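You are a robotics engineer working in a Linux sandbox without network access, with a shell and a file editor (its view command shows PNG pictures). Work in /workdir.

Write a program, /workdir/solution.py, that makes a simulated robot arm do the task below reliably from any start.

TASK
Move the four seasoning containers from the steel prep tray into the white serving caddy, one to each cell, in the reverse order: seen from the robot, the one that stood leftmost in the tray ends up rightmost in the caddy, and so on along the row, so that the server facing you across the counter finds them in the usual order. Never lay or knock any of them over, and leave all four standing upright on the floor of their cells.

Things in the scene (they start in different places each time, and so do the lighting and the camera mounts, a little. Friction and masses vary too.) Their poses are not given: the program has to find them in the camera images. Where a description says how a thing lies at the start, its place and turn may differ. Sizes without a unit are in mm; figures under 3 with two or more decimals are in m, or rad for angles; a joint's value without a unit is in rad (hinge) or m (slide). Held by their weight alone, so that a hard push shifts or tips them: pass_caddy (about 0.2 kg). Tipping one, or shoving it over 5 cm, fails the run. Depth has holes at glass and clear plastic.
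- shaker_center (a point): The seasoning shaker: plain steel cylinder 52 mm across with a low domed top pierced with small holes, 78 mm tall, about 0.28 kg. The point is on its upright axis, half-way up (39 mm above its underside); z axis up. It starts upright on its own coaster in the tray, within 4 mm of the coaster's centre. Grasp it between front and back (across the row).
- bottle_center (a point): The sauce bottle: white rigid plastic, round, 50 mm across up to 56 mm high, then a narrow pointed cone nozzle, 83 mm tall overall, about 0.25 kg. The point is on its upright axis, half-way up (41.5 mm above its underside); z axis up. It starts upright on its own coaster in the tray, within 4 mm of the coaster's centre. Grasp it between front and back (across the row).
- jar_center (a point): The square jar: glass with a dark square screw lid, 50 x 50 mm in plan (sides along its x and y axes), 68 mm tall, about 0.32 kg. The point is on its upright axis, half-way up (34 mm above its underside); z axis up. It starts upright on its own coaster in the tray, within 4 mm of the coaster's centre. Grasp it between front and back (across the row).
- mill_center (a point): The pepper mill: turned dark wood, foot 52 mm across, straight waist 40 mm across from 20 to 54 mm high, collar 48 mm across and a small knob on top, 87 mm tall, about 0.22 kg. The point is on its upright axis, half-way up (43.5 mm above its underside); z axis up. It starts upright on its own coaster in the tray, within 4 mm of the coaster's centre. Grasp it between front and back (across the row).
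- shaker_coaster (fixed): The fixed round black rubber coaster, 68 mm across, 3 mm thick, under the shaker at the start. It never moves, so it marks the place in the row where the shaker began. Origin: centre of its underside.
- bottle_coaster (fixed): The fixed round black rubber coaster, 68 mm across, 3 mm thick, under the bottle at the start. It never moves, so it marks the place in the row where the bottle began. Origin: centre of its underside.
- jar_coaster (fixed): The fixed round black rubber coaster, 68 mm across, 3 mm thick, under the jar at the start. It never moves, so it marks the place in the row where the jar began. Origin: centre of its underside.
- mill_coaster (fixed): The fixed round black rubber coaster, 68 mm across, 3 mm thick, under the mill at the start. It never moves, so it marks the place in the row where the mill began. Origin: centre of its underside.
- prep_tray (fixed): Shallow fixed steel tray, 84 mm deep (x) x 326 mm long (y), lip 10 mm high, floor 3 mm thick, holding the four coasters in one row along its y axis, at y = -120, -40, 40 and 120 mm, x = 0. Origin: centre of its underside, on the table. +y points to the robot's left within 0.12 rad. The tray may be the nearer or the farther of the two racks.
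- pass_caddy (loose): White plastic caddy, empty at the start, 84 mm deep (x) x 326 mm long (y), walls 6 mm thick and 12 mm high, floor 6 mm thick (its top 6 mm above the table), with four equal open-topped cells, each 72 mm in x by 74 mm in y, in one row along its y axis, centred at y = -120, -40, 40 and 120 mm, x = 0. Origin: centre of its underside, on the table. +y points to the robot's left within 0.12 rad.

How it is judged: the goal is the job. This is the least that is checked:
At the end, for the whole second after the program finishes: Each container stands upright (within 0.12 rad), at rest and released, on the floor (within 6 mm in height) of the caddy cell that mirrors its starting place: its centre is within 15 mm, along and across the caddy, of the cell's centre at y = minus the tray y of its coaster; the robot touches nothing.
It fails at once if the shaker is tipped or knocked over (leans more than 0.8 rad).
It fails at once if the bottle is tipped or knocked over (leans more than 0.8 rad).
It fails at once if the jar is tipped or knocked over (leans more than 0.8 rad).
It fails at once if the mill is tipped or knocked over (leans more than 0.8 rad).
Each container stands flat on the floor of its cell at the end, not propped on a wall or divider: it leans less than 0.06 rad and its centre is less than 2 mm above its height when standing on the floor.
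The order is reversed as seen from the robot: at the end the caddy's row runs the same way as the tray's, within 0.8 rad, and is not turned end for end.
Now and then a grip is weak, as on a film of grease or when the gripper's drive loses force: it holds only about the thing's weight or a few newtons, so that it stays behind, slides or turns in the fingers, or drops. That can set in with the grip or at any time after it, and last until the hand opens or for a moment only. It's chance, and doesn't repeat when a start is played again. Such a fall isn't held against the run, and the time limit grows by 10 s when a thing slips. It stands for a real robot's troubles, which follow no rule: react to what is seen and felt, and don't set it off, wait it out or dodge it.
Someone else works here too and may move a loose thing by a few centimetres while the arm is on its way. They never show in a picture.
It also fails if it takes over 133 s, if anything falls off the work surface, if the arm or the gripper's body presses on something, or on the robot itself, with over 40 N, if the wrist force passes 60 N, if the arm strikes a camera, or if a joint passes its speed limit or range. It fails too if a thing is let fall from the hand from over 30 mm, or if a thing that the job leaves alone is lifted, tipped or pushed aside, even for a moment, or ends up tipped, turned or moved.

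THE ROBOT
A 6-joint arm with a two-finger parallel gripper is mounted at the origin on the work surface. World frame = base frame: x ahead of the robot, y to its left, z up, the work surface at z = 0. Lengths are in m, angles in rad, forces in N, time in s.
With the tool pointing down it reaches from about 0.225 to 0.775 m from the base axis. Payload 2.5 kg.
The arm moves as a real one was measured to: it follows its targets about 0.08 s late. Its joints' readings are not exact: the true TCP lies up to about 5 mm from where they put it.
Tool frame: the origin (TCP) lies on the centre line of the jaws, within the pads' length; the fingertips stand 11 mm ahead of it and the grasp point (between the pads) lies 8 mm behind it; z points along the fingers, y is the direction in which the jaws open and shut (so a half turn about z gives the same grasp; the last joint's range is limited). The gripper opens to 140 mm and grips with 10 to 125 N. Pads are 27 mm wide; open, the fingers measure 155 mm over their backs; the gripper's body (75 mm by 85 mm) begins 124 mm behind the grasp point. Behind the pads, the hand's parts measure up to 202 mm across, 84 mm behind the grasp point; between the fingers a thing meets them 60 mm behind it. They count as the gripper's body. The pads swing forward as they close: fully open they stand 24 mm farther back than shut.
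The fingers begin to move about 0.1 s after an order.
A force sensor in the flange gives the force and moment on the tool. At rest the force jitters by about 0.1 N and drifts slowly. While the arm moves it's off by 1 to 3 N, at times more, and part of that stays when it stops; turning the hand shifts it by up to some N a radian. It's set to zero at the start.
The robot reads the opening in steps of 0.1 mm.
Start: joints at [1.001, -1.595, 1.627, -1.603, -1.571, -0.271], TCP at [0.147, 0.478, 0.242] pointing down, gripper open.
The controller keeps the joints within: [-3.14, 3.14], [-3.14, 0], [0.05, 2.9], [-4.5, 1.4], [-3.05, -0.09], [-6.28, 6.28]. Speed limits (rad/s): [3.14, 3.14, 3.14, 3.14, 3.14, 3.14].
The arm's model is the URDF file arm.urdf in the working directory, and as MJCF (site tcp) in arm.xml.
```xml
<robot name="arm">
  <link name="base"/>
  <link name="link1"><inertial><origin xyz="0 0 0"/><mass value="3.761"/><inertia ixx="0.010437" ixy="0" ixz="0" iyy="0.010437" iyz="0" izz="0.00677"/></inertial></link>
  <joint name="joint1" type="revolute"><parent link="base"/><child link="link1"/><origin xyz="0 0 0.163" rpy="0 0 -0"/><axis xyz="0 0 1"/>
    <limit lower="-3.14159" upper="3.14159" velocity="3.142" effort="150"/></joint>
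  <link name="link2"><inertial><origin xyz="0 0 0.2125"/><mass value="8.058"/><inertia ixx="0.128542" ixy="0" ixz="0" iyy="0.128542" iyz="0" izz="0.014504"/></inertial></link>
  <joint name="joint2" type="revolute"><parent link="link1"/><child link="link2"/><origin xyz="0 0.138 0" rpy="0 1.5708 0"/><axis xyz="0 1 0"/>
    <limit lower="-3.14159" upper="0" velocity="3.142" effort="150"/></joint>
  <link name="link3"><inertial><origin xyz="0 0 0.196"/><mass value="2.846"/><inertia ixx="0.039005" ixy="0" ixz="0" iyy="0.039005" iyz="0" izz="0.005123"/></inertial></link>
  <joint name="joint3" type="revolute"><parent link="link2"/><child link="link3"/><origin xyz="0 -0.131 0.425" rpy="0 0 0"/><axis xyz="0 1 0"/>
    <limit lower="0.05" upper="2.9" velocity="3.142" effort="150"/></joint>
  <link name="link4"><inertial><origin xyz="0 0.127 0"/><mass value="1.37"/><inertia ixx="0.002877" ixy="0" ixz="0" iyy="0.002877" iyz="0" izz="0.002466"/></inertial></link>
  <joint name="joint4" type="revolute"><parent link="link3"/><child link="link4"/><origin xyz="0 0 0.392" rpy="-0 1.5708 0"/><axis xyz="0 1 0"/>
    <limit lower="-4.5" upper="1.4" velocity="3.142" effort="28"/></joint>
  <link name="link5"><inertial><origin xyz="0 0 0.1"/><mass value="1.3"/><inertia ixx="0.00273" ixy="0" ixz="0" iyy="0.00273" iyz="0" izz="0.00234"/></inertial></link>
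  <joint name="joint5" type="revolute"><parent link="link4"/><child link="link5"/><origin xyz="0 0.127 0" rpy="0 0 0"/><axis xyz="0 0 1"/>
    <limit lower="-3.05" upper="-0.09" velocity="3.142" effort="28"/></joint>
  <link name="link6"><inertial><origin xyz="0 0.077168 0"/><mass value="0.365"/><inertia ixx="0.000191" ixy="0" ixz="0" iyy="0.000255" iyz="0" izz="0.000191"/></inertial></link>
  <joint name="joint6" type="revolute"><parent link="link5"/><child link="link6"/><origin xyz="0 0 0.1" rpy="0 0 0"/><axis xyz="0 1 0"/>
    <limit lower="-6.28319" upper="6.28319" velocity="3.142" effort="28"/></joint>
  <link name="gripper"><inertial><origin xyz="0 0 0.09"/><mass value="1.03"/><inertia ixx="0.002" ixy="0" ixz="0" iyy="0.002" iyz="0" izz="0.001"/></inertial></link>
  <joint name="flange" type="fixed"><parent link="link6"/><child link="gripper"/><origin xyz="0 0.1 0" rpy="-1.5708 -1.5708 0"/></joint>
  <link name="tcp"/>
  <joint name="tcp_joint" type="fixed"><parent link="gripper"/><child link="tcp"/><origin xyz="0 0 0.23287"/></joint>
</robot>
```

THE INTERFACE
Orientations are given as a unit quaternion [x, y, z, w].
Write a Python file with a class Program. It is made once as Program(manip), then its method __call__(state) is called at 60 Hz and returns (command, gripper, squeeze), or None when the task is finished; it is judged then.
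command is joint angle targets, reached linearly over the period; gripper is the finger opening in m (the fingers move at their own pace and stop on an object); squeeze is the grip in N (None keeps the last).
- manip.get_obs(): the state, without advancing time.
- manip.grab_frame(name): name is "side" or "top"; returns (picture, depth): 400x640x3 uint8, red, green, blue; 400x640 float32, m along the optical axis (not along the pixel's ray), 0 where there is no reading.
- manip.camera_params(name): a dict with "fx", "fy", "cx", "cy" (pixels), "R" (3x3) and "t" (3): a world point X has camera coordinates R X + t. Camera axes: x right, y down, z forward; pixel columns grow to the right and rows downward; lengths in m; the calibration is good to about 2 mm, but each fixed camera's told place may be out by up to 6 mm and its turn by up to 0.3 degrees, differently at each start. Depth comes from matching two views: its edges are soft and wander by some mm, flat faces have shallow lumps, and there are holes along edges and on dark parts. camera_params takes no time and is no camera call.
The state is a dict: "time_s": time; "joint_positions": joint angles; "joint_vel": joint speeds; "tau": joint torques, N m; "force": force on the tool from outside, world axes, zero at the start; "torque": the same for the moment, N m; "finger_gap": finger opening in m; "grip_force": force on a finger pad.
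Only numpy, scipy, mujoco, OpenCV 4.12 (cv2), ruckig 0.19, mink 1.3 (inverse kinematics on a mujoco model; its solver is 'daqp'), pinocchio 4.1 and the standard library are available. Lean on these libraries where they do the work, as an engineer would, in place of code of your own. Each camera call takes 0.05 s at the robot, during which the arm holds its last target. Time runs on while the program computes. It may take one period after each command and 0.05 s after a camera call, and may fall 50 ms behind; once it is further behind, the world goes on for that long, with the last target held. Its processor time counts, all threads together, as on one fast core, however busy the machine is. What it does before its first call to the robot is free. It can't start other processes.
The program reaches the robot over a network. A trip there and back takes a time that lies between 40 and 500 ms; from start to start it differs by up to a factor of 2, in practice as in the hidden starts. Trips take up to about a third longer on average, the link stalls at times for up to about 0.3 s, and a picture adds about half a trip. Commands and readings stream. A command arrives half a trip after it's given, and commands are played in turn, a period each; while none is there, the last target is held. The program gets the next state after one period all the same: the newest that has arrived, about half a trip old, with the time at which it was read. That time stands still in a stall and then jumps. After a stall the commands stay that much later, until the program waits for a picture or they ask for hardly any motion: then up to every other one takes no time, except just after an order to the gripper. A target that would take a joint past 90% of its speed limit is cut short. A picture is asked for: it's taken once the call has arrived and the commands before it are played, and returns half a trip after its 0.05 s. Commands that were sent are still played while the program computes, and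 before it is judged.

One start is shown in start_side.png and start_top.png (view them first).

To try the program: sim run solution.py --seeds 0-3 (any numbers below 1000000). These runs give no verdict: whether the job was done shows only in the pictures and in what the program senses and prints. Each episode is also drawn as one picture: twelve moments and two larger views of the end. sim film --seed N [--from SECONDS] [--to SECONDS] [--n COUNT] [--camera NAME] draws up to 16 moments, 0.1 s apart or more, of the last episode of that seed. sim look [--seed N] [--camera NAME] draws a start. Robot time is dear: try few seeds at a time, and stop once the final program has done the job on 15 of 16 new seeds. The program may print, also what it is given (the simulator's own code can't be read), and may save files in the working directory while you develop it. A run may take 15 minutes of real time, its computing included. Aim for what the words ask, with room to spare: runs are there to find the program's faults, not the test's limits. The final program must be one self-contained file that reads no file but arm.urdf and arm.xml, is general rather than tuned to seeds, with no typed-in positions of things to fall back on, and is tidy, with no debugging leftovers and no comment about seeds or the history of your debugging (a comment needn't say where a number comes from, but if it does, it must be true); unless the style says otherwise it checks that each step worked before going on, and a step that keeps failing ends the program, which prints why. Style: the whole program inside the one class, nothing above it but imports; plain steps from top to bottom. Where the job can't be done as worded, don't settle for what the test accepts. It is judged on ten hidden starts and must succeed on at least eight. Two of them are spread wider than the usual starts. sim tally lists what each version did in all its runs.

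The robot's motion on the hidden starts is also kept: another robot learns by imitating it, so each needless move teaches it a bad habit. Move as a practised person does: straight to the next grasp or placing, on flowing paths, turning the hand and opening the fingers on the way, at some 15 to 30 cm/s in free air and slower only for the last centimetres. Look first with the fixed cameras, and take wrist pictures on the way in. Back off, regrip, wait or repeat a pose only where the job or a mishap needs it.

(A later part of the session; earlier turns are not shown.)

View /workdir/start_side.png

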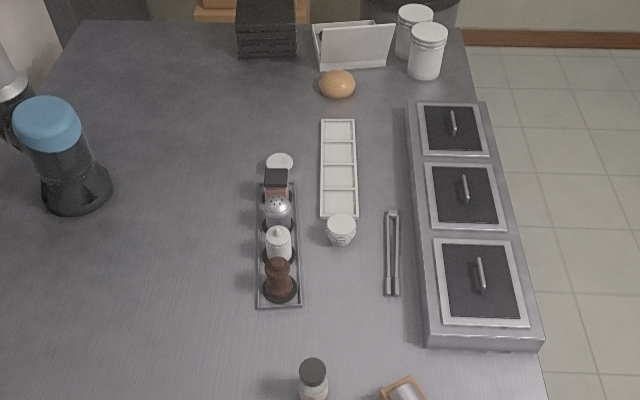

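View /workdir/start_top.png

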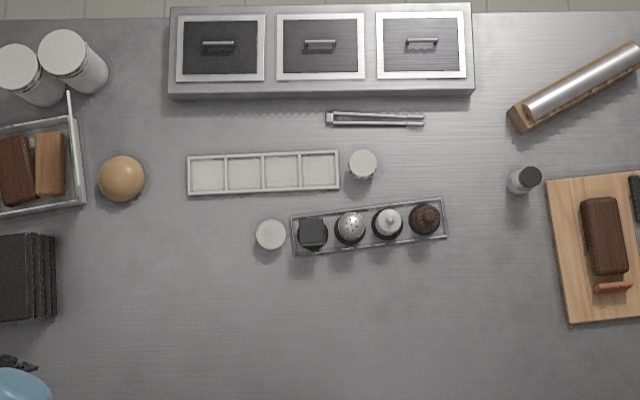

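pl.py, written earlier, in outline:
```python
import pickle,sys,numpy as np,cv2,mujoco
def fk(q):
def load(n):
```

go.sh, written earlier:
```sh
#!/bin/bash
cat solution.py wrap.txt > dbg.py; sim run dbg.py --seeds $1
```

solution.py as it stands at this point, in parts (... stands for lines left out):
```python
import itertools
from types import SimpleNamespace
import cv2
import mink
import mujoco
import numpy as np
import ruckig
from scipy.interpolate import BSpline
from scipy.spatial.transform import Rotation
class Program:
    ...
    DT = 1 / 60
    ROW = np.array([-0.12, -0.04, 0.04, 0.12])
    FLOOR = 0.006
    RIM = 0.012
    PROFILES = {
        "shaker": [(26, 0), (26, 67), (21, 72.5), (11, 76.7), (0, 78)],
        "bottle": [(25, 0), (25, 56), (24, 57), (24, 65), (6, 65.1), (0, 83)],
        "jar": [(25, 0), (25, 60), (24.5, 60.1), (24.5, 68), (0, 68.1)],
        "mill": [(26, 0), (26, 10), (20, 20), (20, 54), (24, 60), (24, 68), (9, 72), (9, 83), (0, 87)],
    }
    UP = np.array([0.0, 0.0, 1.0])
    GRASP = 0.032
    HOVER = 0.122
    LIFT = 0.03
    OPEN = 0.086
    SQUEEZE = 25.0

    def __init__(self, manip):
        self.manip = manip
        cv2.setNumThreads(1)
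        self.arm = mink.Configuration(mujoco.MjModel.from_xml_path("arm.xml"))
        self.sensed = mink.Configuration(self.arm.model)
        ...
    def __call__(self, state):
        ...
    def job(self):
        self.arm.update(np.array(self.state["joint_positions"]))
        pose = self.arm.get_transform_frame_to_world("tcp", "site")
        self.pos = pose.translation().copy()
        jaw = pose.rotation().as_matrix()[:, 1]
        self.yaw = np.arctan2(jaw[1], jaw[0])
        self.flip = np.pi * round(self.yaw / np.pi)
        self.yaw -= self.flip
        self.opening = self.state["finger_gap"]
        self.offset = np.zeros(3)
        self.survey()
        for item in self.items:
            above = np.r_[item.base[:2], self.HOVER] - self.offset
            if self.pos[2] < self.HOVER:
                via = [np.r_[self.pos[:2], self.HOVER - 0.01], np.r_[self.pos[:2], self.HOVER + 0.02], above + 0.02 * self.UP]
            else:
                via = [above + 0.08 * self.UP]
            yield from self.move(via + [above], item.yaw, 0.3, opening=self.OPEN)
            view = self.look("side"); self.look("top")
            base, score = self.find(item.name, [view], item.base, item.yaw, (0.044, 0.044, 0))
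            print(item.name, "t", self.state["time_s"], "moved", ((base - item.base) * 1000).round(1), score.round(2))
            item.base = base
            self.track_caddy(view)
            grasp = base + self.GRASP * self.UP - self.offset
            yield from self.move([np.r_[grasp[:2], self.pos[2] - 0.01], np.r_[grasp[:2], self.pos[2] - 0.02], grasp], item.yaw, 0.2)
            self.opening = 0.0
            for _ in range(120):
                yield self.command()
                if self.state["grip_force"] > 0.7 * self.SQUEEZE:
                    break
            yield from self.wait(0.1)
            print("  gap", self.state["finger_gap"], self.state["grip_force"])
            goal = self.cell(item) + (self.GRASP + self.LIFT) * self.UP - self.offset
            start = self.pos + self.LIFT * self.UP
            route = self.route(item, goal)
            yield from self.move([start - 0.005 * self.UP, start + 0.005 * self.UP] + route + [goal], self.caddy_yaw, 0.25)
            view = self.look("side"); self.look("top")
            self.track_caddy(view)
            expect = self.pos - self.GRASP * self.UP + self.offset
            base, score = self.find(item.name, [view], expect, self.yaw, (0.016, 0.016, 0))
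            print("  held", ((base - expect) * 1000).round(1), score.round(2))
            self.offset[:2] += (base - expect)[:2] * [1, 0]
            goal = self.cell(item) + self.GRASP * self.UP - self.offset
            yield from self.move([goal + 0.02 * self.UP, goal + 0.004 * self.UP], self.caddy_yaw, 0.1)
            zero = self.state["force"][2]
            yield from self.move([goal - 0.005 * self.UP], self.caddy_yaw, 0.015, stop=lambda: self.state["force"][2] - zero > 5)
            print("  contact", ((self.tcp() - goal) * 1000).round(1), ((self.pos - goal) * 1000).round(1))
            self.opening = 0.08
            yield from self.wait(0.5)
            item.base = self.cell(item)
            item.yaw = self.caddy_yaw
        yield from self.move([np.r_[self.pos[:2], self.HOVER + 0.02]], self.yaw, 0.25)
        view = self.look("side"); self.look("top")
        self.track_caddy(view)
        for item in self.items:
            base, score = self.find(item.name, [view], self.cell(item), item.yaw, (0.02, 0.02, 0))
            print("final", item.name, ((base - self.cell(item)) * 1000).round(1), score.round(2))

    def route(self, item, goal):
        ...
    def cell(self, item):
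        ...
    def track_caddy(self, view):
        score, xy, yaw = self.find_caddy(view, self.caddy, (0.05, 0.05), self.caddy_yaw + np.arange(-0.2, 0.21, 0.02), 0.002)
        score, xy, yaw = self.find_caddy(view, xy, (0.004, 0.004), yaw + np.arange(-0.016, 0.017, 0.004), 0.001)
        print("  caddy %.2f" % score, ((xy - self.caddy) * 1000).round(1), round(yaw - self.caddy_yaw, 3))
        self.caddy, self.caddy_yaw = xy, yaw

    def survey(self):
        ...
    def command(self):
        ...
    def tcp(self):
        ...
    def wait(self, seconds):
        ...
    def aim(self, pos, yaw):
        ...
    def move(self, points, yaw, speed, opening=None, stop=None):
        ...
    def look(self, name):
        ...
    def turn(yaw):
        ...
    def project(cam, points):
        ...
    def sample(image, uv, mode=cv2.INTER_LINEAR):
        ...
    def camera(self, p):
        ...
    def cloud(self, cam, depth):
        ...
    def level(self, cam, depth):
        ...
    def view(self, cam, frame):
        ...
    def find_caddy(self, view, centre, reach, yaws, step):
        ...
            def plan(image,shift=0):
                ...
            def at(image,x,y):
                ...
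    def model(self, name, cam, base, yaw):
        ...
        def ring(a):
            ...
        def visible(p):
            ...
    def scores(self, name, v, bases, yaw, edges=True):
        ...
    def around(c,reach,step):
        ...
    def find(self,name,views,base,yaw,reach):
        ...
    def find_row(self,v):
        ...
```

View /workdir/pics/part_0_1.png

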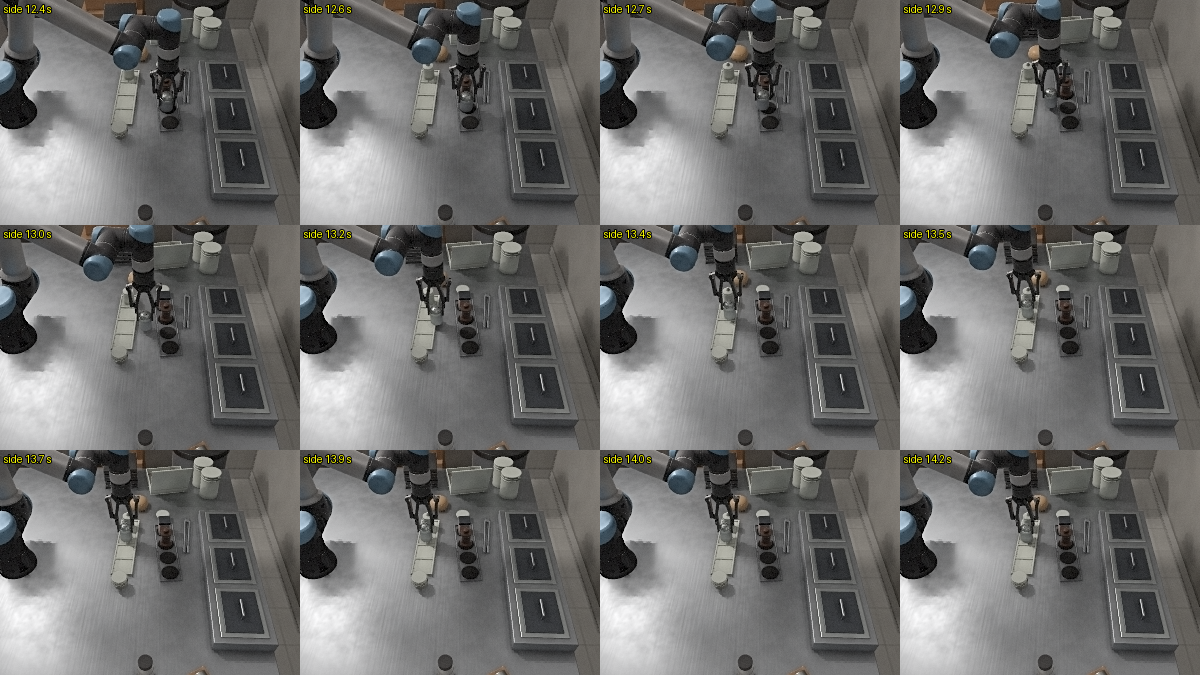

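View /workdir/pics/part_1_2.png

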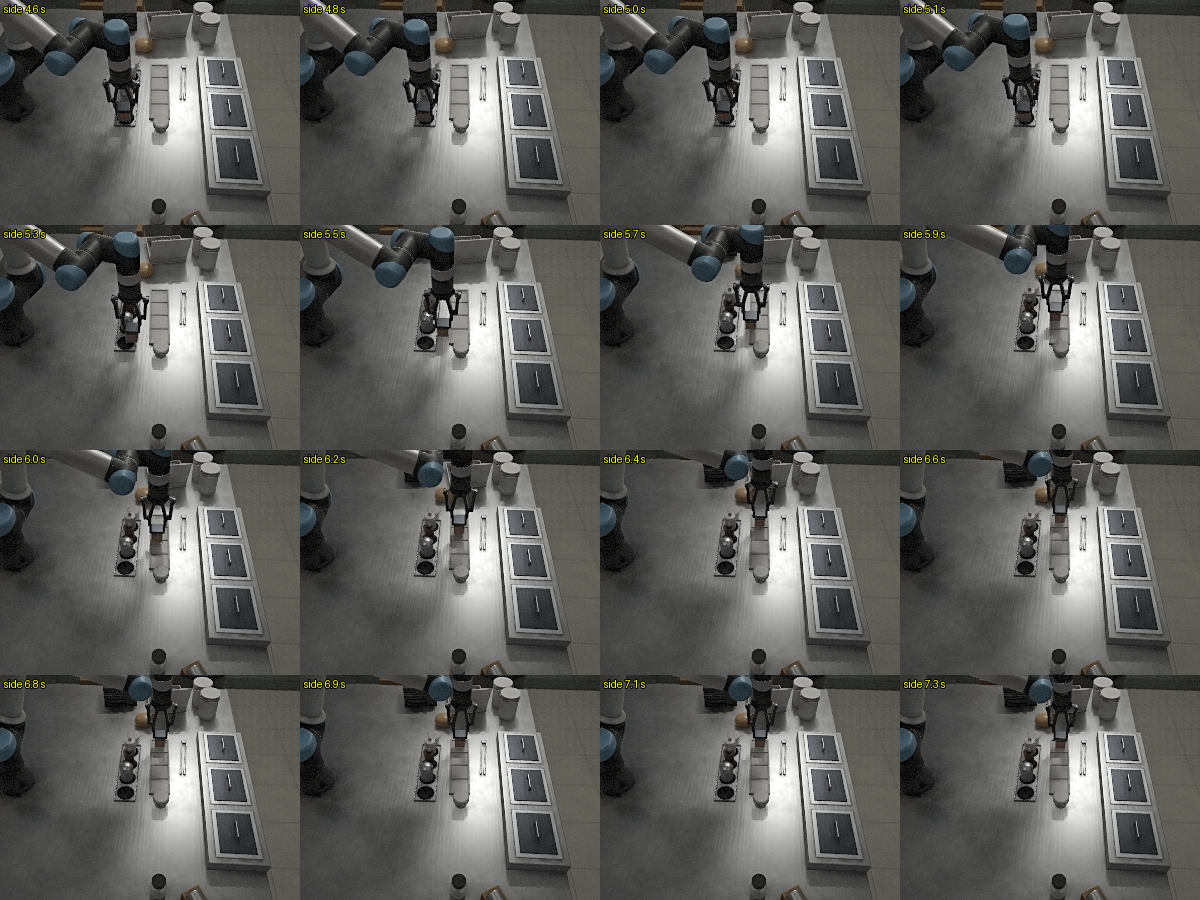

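```bash
cd /workdir; python3 - <<'E'
s=open('solution.py').read()
a=s.index("    def move("); b=s.index("    def look(")
s=s[:a]+'''    def move(self, points, yaw, speed, opening=None, stop=None, creep=0.0):
        points = np.array([self.pos] + points)
        k = min(3, len(points) - 1)
        knots = np.r_[np.zeros(k), np.linspace(0, 1, len(points) - k + 1), np.ones(k)]
        curve = BSpline(knots, points, k)(np.linspace(0, 1, 400))
        along = np.r_[0, np.linalg.norm(np.diff(curve, axis=0), axis=1).cumsum()]
        s = np.linspace(0, along[-1], 150)
        curve = np.array([np.interp(s, along, c) for c in curve.T])
        bend = np.linalg.norm(np.gradient(np.gradient(curve, s, axis=1), s, axis=1), axis=0)
        v2 = np.minimum(speed ** 2, 1.2 / (bend + 1e-6))
        v2[s > s[-1] - creep] = 0.016 ** 2
        v2[[0, -1]] = 0
        v = np.sqrt((v2 + 2 * 0.8 * np.abs(s[:, None] - s)).min(1))
        t = np.r_[0, (2 * s[1] / (v[1:] + v[:-1])).cumsum()]
        plan = np.interp(np.arange(-8 * self.DT, t[-1] + 9 * self.DT, self.DT), t, s)
        plan = np.convolve(plan, np.ones(8) / 8, "valid")[2:]
        first = self.yaw
        def at(d):
            u = np.clip((d / s[-1] - 0.15) / 0.7, 0, 1)
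            if opening is not None and u > 0.3:
                self.opening = opening
            return self.aim(np.array([np.interp(d, s, c) for c in curve]), first + (yaw - first) * u * u * (3 - 2 * u))
        for last, d in zip(np.r_[0, plan], plan):
            yield at(d)
            if stop and stop():
                for stride in np.arange(d - last, 0, -2.0 * self.DT ** 2)[1:]:
                    d += stride
                    yield at(d)
                return True
        return False

'''+s[b:]
s=s.replace("SQUEEZE = 25.0","SQUEEZE = 14.0").replace("LIFT = 0.03","LIFT = 0.04")
a=s.index("            base, score = self.find(item.name, [view], expect"); b=s.index("            print(\"  contact")
s=s[:a]+'''            base, score = self.find(item.name, [view], expect - 0.02 * self.UP, self.yaw, (0.012, 0.002, 0.028))
            print("  held", ((base - expect) * 1000).round(1), score.round(2), self.state["time_s"])
            self.offset[:2] += (base - expect)[:2] * [1, 0]
            goal = self.cell(item) + self.GRASP * self.UP - self.offset
            sag = max(0, expect[2] - base[2])
            zero = self.state["force"][2]
            yield from self.move([np.r_[goal[:2], self.pos[2] - 0.001], goal - 0.005 * self.UP], self.caddy_yaw, 0.06, creep=0.011 + sag, stop=lambda: self.state["force"][2] - zero > 5)
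'''+s[b:]
s=s.replace('''        self.caddy, self.caddy_yaw = xy, yaw

''','''        if score > 0.35:
            self.caddy, self.caddy_yaw = xy, yaw

''').replace("yield from self.wait(0.5)","yield from self.wait(0.3); self.look('side')")
open('solution.py','w').write(s)
E
./go.sh 1-6
```

```text
seed 1: ran (31.11 s, 0.94 s of it while the program computed)
  peaks (forces smoothed over 0.04 s; joint_speed as a share of its limit): {'wrist_N': 29.51, 'joint_speed': 0.32}
  printed:
    LOG 198841
    ['bottle', 'shaker', 'mill', 'jar'] [0.59908724 0.09170914] 0.10834141370280008 [0.43200432 0.11503727] -0.0240000000000001 [-0.00880543  0.00821368]
    bottle t 3.375 moved [0. 0. 0.] [0.63 0.7 ]
      caddy 0.68 [0. 0.] -0.0
      gap 0.049277999999999995 14.069619923830032
      route 0.36720633621465915 0.07945622488644313
      caddy 0.63 [0. 1.] -0.0
      held [ 1. -2.  0.] [0.47 0.46] 6.9417
      contact [-0.2 -0.   0.7] [ 0. -0. -1.]
    shaker t 10.6083 moved [0. 2. 0.] [0.69 0.51]
      caddy 0.67 [-0.  0.] -0.004
      gap 0.051470999999999996 14.095802652445855
      route 0.25634466760132274 0.07725809114676127
      caddy 0.54 [-0.  0.] -0.0
      held [ 2.  1. -2.] [0.56 0.43] 13.6917
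      contact [-0.2 -0.   1. ] [ 0.   0.  -0.7]
    mill t 17.0167 moved [-2.  0.  0.] [0.58 0.41]
      caddy 0.57 [0. 0.] -0.0
      gap 0.046956 13.491634857660975
      route 0.1894585554678864 0.08000000000000002
      caddy 0.42 [ 1. -0.] -0.004
      held [1. 2. 1.] [0.5  0.52] 20.05
      contact [-0.1  0.   0.8] [ 0.  0. -1.]
    jar t 23.3917 moved [1. 1. 0.] [0.55 0.56]
      caddy 0.53 [-1.  0.] 0.004
      gap 0.049664999999999994 15.573097988963127
      route 0.30173506678211887 0.08000479826057313
      caddy 0.33 [-0.1 -3. ] 0.004
      held [-5.  2. -3.] [0.61 0.39] 26.7583
      contact [-0.3  0.1  1.3] [-0.   0.  -0.4]
      caddy 0.40 [ 0.9 -2. ] -0.004
    final bottle [9. 9. 0.] [0.15 0.4 ]
    final shaker [ 0. -6.  0.] [0.21 0.43]
    final mill [0. 3. 0.] [0.46 0.45]
    final jar [-4.  4.  0.] [0.63 0.45]
seed 2: ran (30.76 s, 1.02 s of it while the program computed)
  peaks (forces smoothed over 0.04 s; joint_speed as a share of its limit): {'wrist_N': 20.84, 'joint_speed': 0.36}
  printed:
    LOG 514927
    ['jar', 'shaker', 'mill', 'bottle'] [0.45001626 0.07960974] 0.006228445130158827 [0.58456261 0.12683579] 0.02799999999999988 [-0.00474597 -0.00914045]
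    jar t 3.1167 moved [3. 0. 0.] [0.64 0.55]
      caddy 0.48 [0. 0.] -0.004
      gap 0.051342 14.799489774741232
      route 0.35080618869483515 0.07998891556904104
      caddy 0.57 [ 0. -1.] 0.004
      held [ 3. -2.  0.] [0.63 0.57] 6.65
      contact [-0.2 -0.  -0.5] [ 0.   0.  -2.1]
    shaker t 10.2667 moved [0. 1. 0.] [0.59 0.59]
      caddy 0.49 [-0.  1.] -0.0
      gap 0.051470999999999996 13.912966155912727
      route 0.2475892466049869 0.07692016924077712
      caddy 0.52 [ 0. -1.] -0.004
      held [-3. -1.  0.] [0.59 0.51] 13.2917
      contact [-0.2 -0.   0. ] [-0.   0.  -1.6]
    mill t 16.5583 moved [0. 1. 0.] [0.64 0.47]
      caddy 0.52 [0. 0.] 0.004
      gap 0.047084999999999995 13.600040343142155
      route 0.152274339632641 0.07999984000005333
      caddy 0.39 [-0.1  2. ] -0.0
      held [-1.  0.  1.] [0.52 0.61] 19.4083
      contact [-0.2  0.  -0.3] [-0. -0. -2.]
    bottle t 22.9167 moved [-1.  0.  0.] [0.51 0.54]
      caddy 0.48 [ 0. -1.] -0.004
      gap 0.049277999999999995 14.045888632535934
      route 0.2775138795866147 0.08090025461711074
      caddy 0.31 [  0.5 -19. ] -0.0
      held [ 0.  1. -2.] [0.67 0.63] 26.175
      contact [-0.2  0.1 -0.3] [ 0.   0.  -1.9]
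      caddy 0.40 [  1.2 -49. ] -0.0
    final jar [-11. -26.   0.] [0.47 0.45]
    final shaker [  2. -27.   0.] [0.33 0.46]
    final mill [  1. -27.   0.] [0.31 0.34]
    final bottle [-12.  20.   0.] [0.2  0.26]
seed 3: ran (31.16 s, 0.92 s of it while the program computed)
  peaks (forces smoothed over 0.04 s; joint_speed as a share of its limit): {'wrist_N': 34.06, 'joint_speed': 0.28}
  printed:
    LOG 298387
    ['shaker', 'mill', 'bottle', 'jar'] [0.6647405  0.01337809] 0.022453634434830658 [0.5213896  0.02085583] -0.08400000000000007 [-0.0014959  -0.00589527]
    shaker t 3.65 moved [0. 0. 0.] [0.61 0.59]
      caddy 0.73 [0. 0.] -0.0
      gap 0.051342 15.84285951917991
      route 0.3465298497202178 0.07710862690805999
      caddy 0.65 [0. 0.] -0.0
      held [ 0.  1. -1.] [0.63 0.47] 7.0667
      contact [-0.2 -0.   0.4] [ 0.   0.  -1.4]
    mill t 10.5667 moved [-2. -1.  0.] [0.62 0.43]
      caddy 0.65 [0. 0.] -0.0
      gap 0.047084999999999995 13.819839488765133
      route 0.18944360074490865 0.07999999999999999
      caddy 0.54 [0. 0.] -0.0
      held [2. 2. 0.] [0.59 0.57] 13.525
      contact [-0.1  0.   0.3] [ 0.   0.  -1.5]
    bottle t 16.75 moved [0. 1. 0.] [0.58 0.68]
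      caddy 0.63 [0. 0.] -0.0
      gap 0.049277999999999995 15.112385898828506
      route 0.19065062388573262 0.07967334357044072
      caddy 0.48 [ 0.9 -1.1] -0.008
      held [-3.  2. -1.] [0.63 0.58] 19.7667
      contact [-0.2  0.1  0.7] [-0.   0.  -1.2]
    jar t 23.2667 moved [ 0. -1.  0.] [0.6  0.58]
      caddy 0.62 [0.1 1. ] 0.004
      gap 0.050825999999999996 14.494829073082656
      route 0.3314380406589266 0.0790004820232032
      caddy 0.28 [-0.8  2.1] 0.004
      held [-4.  2.  1.] [0.61 0.46] 26.7417
      contact [-0.3  0.1  0.3] [-0.   0.  -1.5]
      caddy 0.41 [-1.1 -0.9] 0.008
    final shaker [ 10. -11.   0.] [0.16 0.45]
    final mill [1. 7. 0.] [0.43 0.45]
    final bottle [1. 0. 0.] [0.39 0.47]
    final jar [2. 2. 0.] [0.56 0.42]
seed 4: ran (32.52 s, 0.9 s of it while the program computed)
  peaks (forces smoothed over 0.04 s; joint_speed as a share of its limit): {'wrist_N': 20.03, 'joint_speed': 0.34}
  printed:
    LOG 280472
    ['mill', 'jar', 'bottle', 'shaker'] [ 0.47312644 -0.09594499] -0.11277270770416224 [0.62904618 0.05307737] -0.07600000000000007 [-0.00253578  0.00621046]
    mill t 3.625 moved [ 1. -1.  0.] [0.57 0.38]
      caddy 0.65 [0. 0.] -0.0
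      gap 0.046956 13.656091915681827
      route 0.585387757329642 0.06948122540318133
      caddy 0.65 [0. 0.] -0.0
      held [-2.  2. -2.] [0.56 0.49] 7.8333
      contact [-0.2 -0.  -0.1] [-0.   0.  -1.7]
    jar t 11.9917 moved [1. 0. 0.] [0.64 0.47]
      caddy 0.64 [-0.1 -1. ] -0.0
      gap 0.050697 15.620474073803052
      route 0.3486182792310514 0.07808936917843319
      caddy 0.56 [0.1 1. ] -0.004
      held [-2. -2.  0.] [0.68 0.38] 15.3667
      contact [-0.2  0.  -0.1] [-0.  -0.  -1.7]
    bottle t 18.8167 moved [0. 0. 0.] [0.59 0.67]
      caddy 0.61 [0. 0.] 0.004
      gap 0.049277999999999995 14.060124903917313
      route 0.19106390962047917 0.07967643747131674
      caddy 0.41 [-1.1 -0.9] 0.008
      held [-1. -1. -1.] [0.6  0.45] 21.725
      contact [-0.2  0.  -0.3] [-0.   0.  -1.9]
    shaker t 25.05 moved [0. 4. 0.] [0.68 0.46]
      caddy 0.60 [1.1 0.9] -0.008
      gap 0.051470999999999996 14.35758542502299
      route 0.19023798028289401 0.07900420650321031
      caddy 0.26 [ -6.5 -42.8] 0.032
      held [-1. -2. -2.] [0.66 0.44] 28.0167
      contact [-0.2  0.1 -0.4] [-0.   0.  -2.1]
      caddy 0.46 [-0.1 -1. ] -0.004
    final mill [ 4. -5.  0.] [0.11 0.32]
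    final jar [ -1. -11.   0.] [0.48 0.45]
    final bottle [ 0. -2.  0.] [0.56 0.37]
    final shaker [ 3. -4.  0.] [0.7  0.37]
seed 5: ran (32.42 s, 1.02 s of it while the program computed)
  peaks (forces smoothed over 0.04 s; joint_speed as a share of its limit): {'wrist_N': 34.06, 'joint_speed': 0.34}
  printed:
    LOG 332994
    ['jar', 'bottle', 'shaker', 'mill'] [ 0.5582688  -0.14523256] 0.09204559318922823 [0.41858959 0.03180342] 0.04799999999999987 [0.0048503  0.00323645]
    jar t 4.0333 moved [ 0. -2.  0.] [0.59 0.64]
      caddy 0.52 [0. 0.] -0.0
      gap 0.049664999999999994 15.650246422737837
      route 0.6650807120468338 0.06439022022197118
      caddy 0.54 [0. 0.] -0.0
      held [-6. -1. -1.] [0.59 0.55] 8.1583
      contact [-0.1 -0.   0.8] [-0.  0. -1.]
    bottle t 12.0917 moved [1. 1. 0.] [0.61 0.61]
      caddy 0.58 [0. 0.] -0.0
      gap 0.049277999999999995 15.159383118152618
      route 0.43448730395107027 0.07276501174246884
      caddy 0.52 [-0. -0.] 0.004
      held [ 3. -1. -3.] [0.56 0.57] 15.5917
      contact [-0.1 -0.   3.8] [0. 0. 2.]
    shaker t 19.0917 moved [0. 2. 0.] [0.53 0.66]
      caddy 0.56 [0. 0.] -0.0
      gap 0.051342 15.069834545720369
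      route 0.2005080087691364 0.07983038607137433
      caddy 0.42 [1. 0.] -0.008
      held [-2. -1.  2.] [0.58 0.52] 22.025
      contact [-0.2  0.1  0.6] [-0.  -0.  -1.2]
    mill t 25.1833 moved [1. 1. 0.] [0.56 0.58]
      caddy 0.50 [0. 0.] -0.0
      gap 0.046956 13.8313953531906
      route 0.1531710795241726 0.07999999999999996
      caddy 0.29 [-0.  1.] -0.004
      held [2. 2. 0.] [0.53 0.66] 28.05
      contact [-0.1  0.1  0.3] [ 0.   0.  -1.5]
      caddy 0.43 [0. 0.] -0.0
    final jar [23. 13.  0.] [0.18 0.53]
    final bottle [11. -6.  0.] [0.28 0.41]
    final shaker [4. 1. 0.] [0.43 0.53]
    final mill [1. 0. 0.] [0.61 0.6 ]
seed 6: ran (31.12 s, 0.96 s of it while the program computed)
  peaks (forces smoothed over 0.04 s; joint_speed as a share of its limit): {'wrist_N': 16.43, 'joint_speed': 0.31}
  printed:
    LOG 503977
    ['shaker', 'bottle', 'mill', 'jar'] [0.5367825  0.05635488] -0.03259327946996174 [0.65992132 0.13248354] -0.044000000000000095 [-0.00390816  0.00217401]
    shaker t 3.425 moved [0. 3. 0.] [0.57 0.53]
      caddy 0.65 [-0. -1.] -0.0
      gap 0.051470999999999996 14.039007847895846
      route 0.45319782398346464 0.07360929623398
      caddy 0.64 [0. 1.] -0.0
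      held [-2. -2. -3.] [0.49 0.47] 7.1167
      contact [-0.3 -0.1  0.1] [-0.  -0.  -1.4]
    bottle t 10.8833 moved [-1.  0.  0.] [0.65 0.67]
      caddy 0.64 [0. 0.] -0.0
      gap 0.049277999999999995 14.716324657201767
      route 0.24665332528548012 0.07939105261999564
      caddy 0.59 [0. 0.] -0.0
      held [-1.  1. -4.] [0.6  0.45] 14.0333
      contact [-0.2 -0.  -0. ] [-0.   0.  -1.6]
    mill t 17.45 moved [2. 1. 0.] [0.53 0.46]
      caddy 0.63 [0. 0.] -0.004
      gap 0.046956 13.814068871488416
      route 0.14964122625243792 0.07834878601179174
      caddy 0.47 [ 1. -0.] -0.0
      held [-2.  2.  0.] [0.57 0.55] 20.15
      contact [-0.1  0.  -0.3] [-0.   0.  -2.2]
    jar t 23.6833 moved [0. 0. 0.] [0.56 0.61]
      caddy 0.59 [-1.  0.] -0.0
      gap 0.049664999999999994 15.28173454105854
      route 0.22908792149036142 0.08000624975587843
      caddy 0.34 [ 1. -0.] -0.0
      held [1. 2. 1.] [0.52 0.43] 26.7833
      contact [-0.3  0.  -0.2] [ 0.   0.  -1.8]
      caddy 0.53 [0. 1.] -0.0
    final shaker [ 0. -5.  0.] [0.3  0.41]
    final bottle [ 1. -3.  0.] [0.32 0.42]
    final mill [ 3. -3.  0.] [0.34 0.56]
    final jar [ 4. 10.  0.] [0.47 0.44]
seed 1 drawn, picture: /workdir/pics/film_17_1.png
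seed 2 drawn, picture: /workdir/pics/film_17_2.png
seed 3 drawn, picture: /workdir/pics/film_17_3.png
seed 4 drawn, picture: /workdir/pics/film_17_4.png
seed 5 drawn, picture: /workdir/pics/film_17_5.png
seed 6 drawn, picture: /workdir/pics/film_17_6.png
6 run
```

```bash
cd /workdir; python3 - <<'E'
from pl import *
rows=[]
for n in ('198841','514927','298387','332994'):
    L=load(n); c=L['cam']['side']; F=[f for f in L['frames'] if f[0]=='side'][1:]
    r=[]
    for i in (1,2,4,5,7,8,10,11):
        f=F[i]; p=c['R']@fk(f[2]['joint_positions'])+c['t']; u,v=int(p[0]/p[2]*c['fx']+c['cx']),int(p[1]/p[2]*c['fy']+c['cy'])
        im=f[3][0][v-50:v+40,u-28:u+28,::-1]; r.append(cv2.resize((255*(im/255.)**.7).astype('u1'),None,fx=4,fy=4,interpolation=cv2.INTER_CUBIC))
    rows.append(np.hstack(r))
cv2.imwrite('m.png',np.vstack(rows))
E
python3 pl.py 332994
```

View /workdir/m.png

View /workdir/p.png

View /workdir/pics/film_17_2.png

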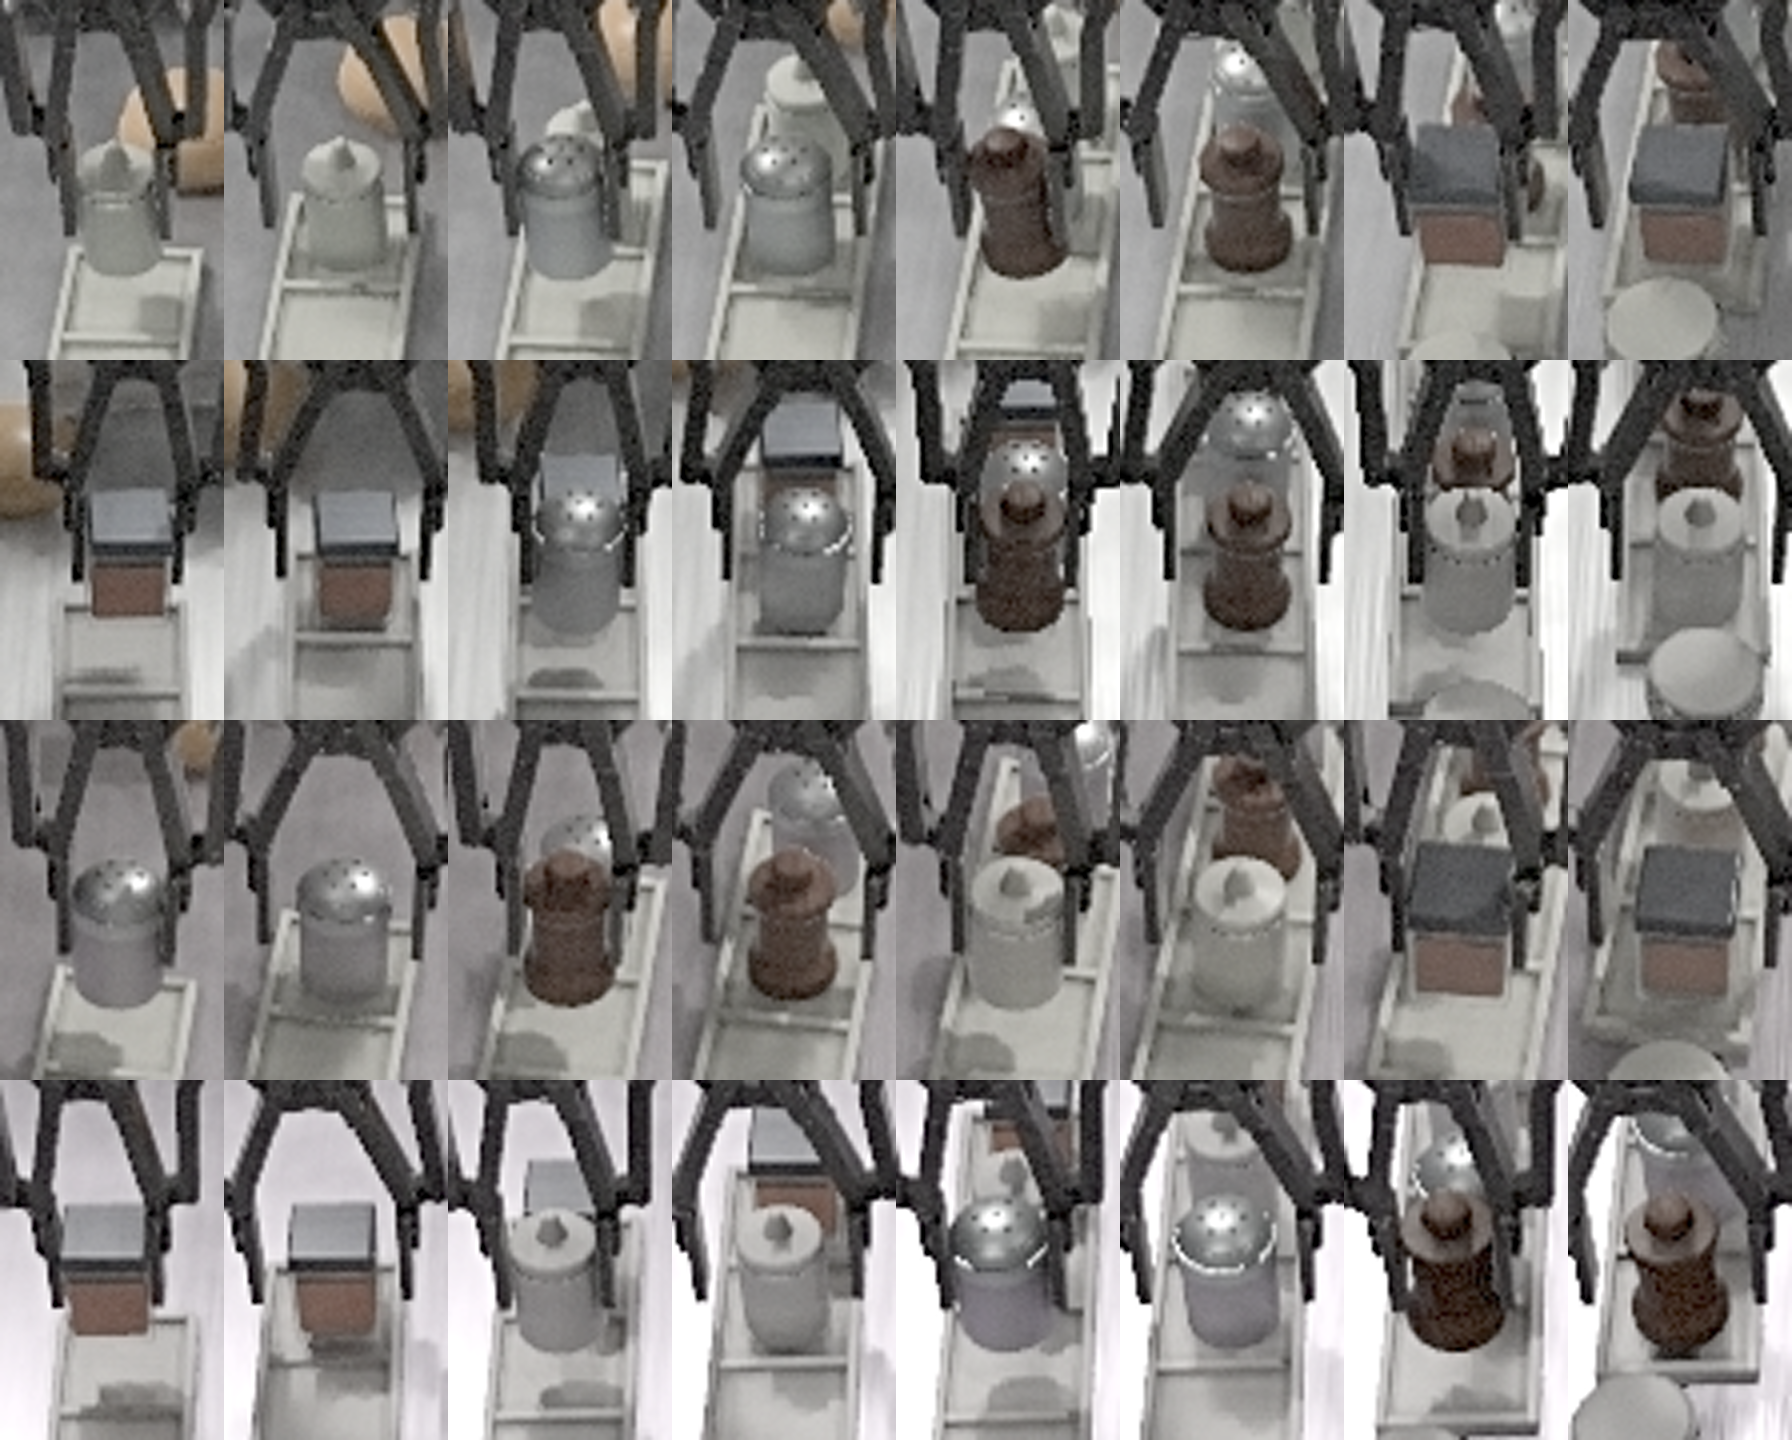

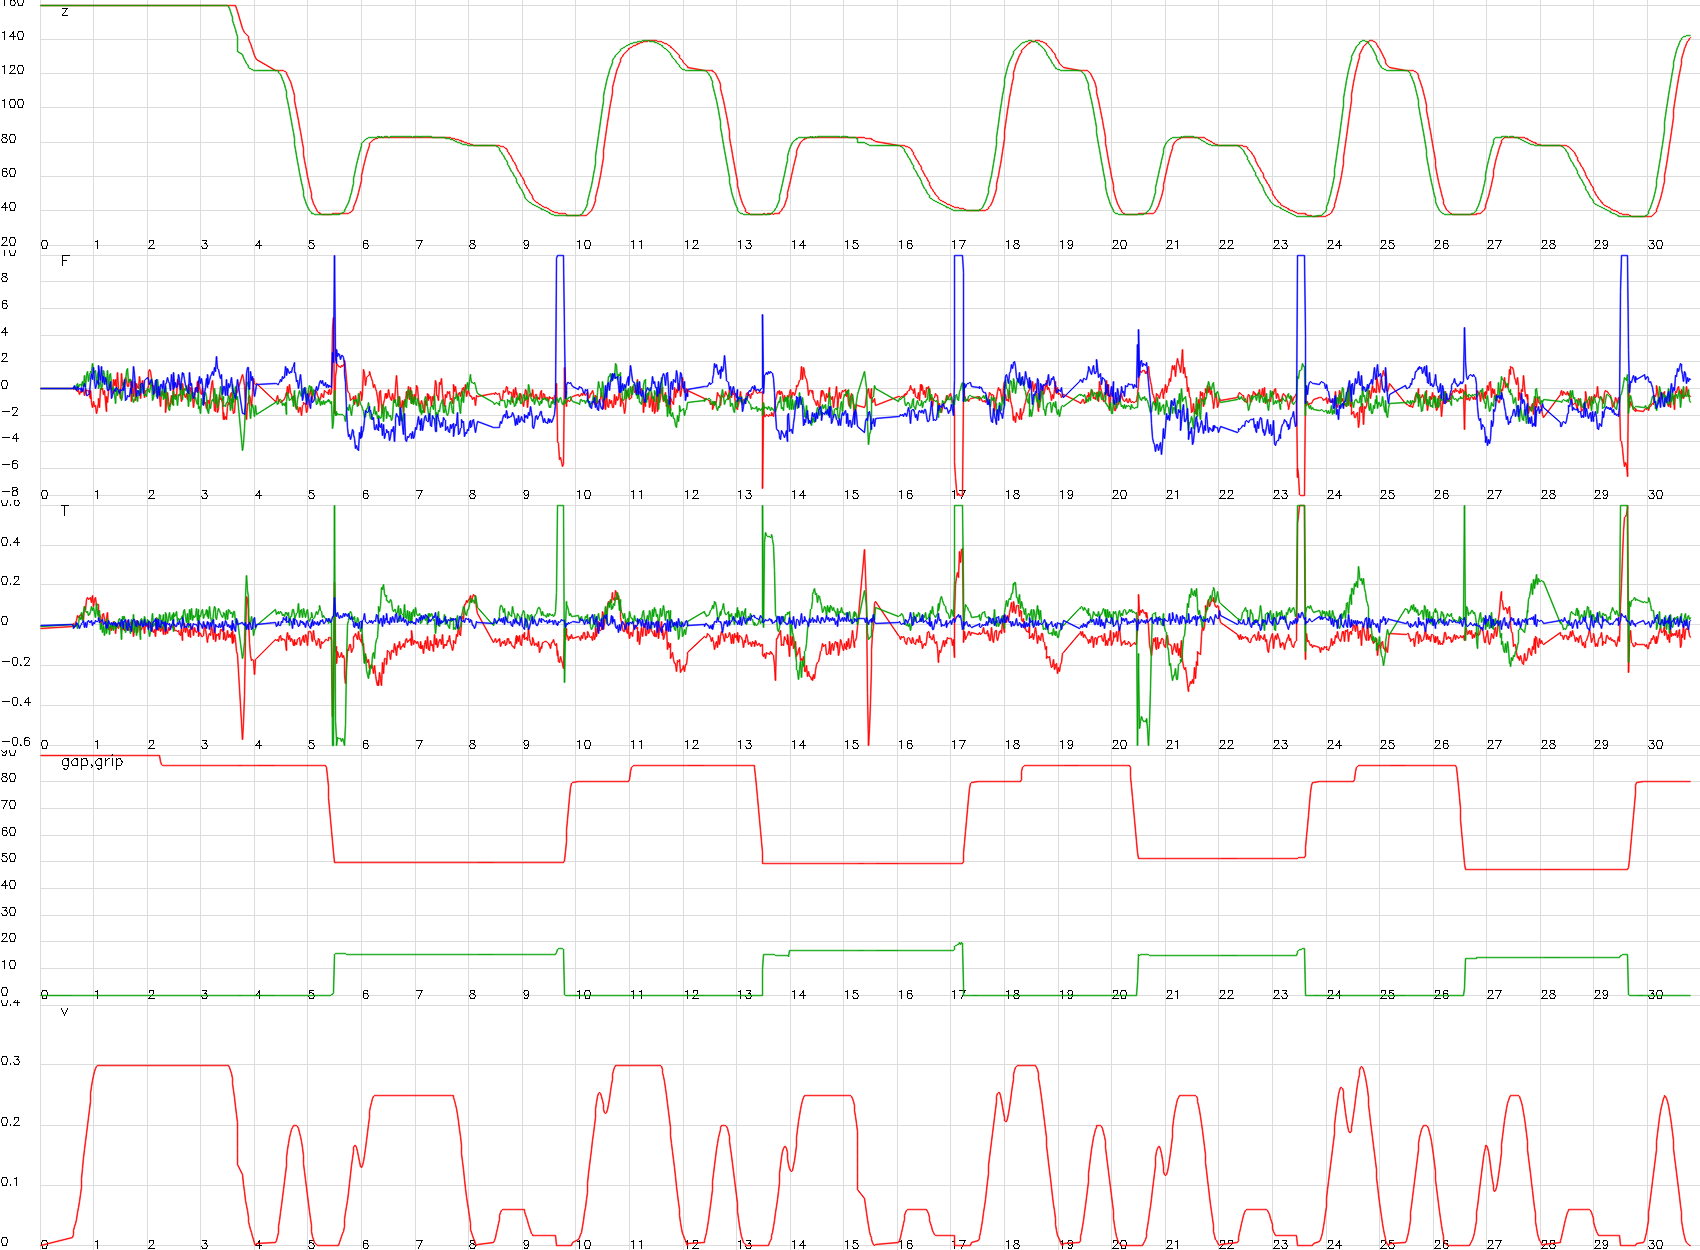

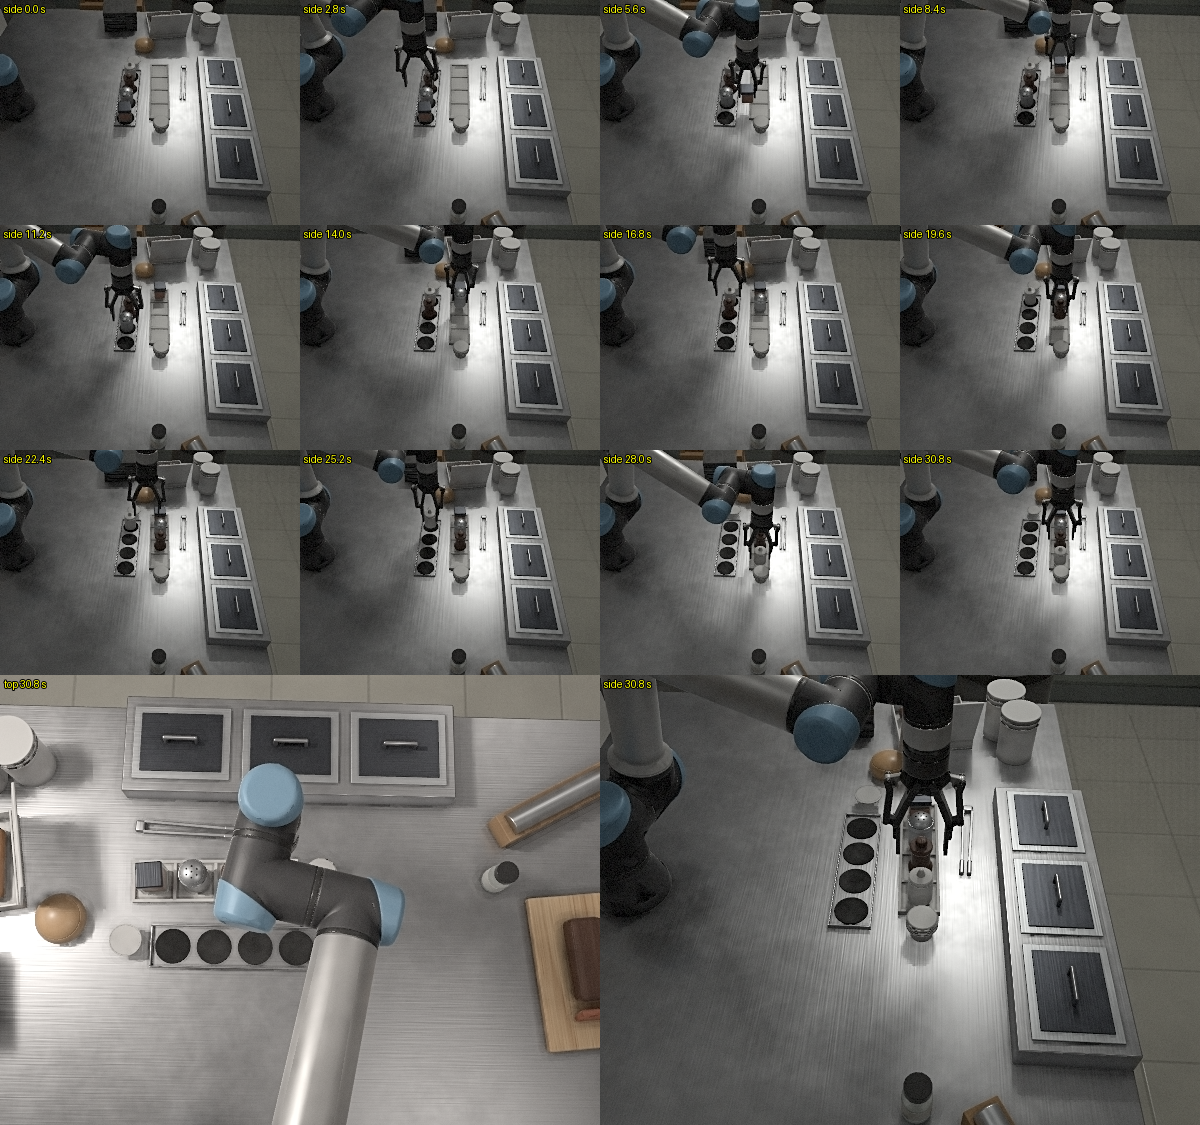

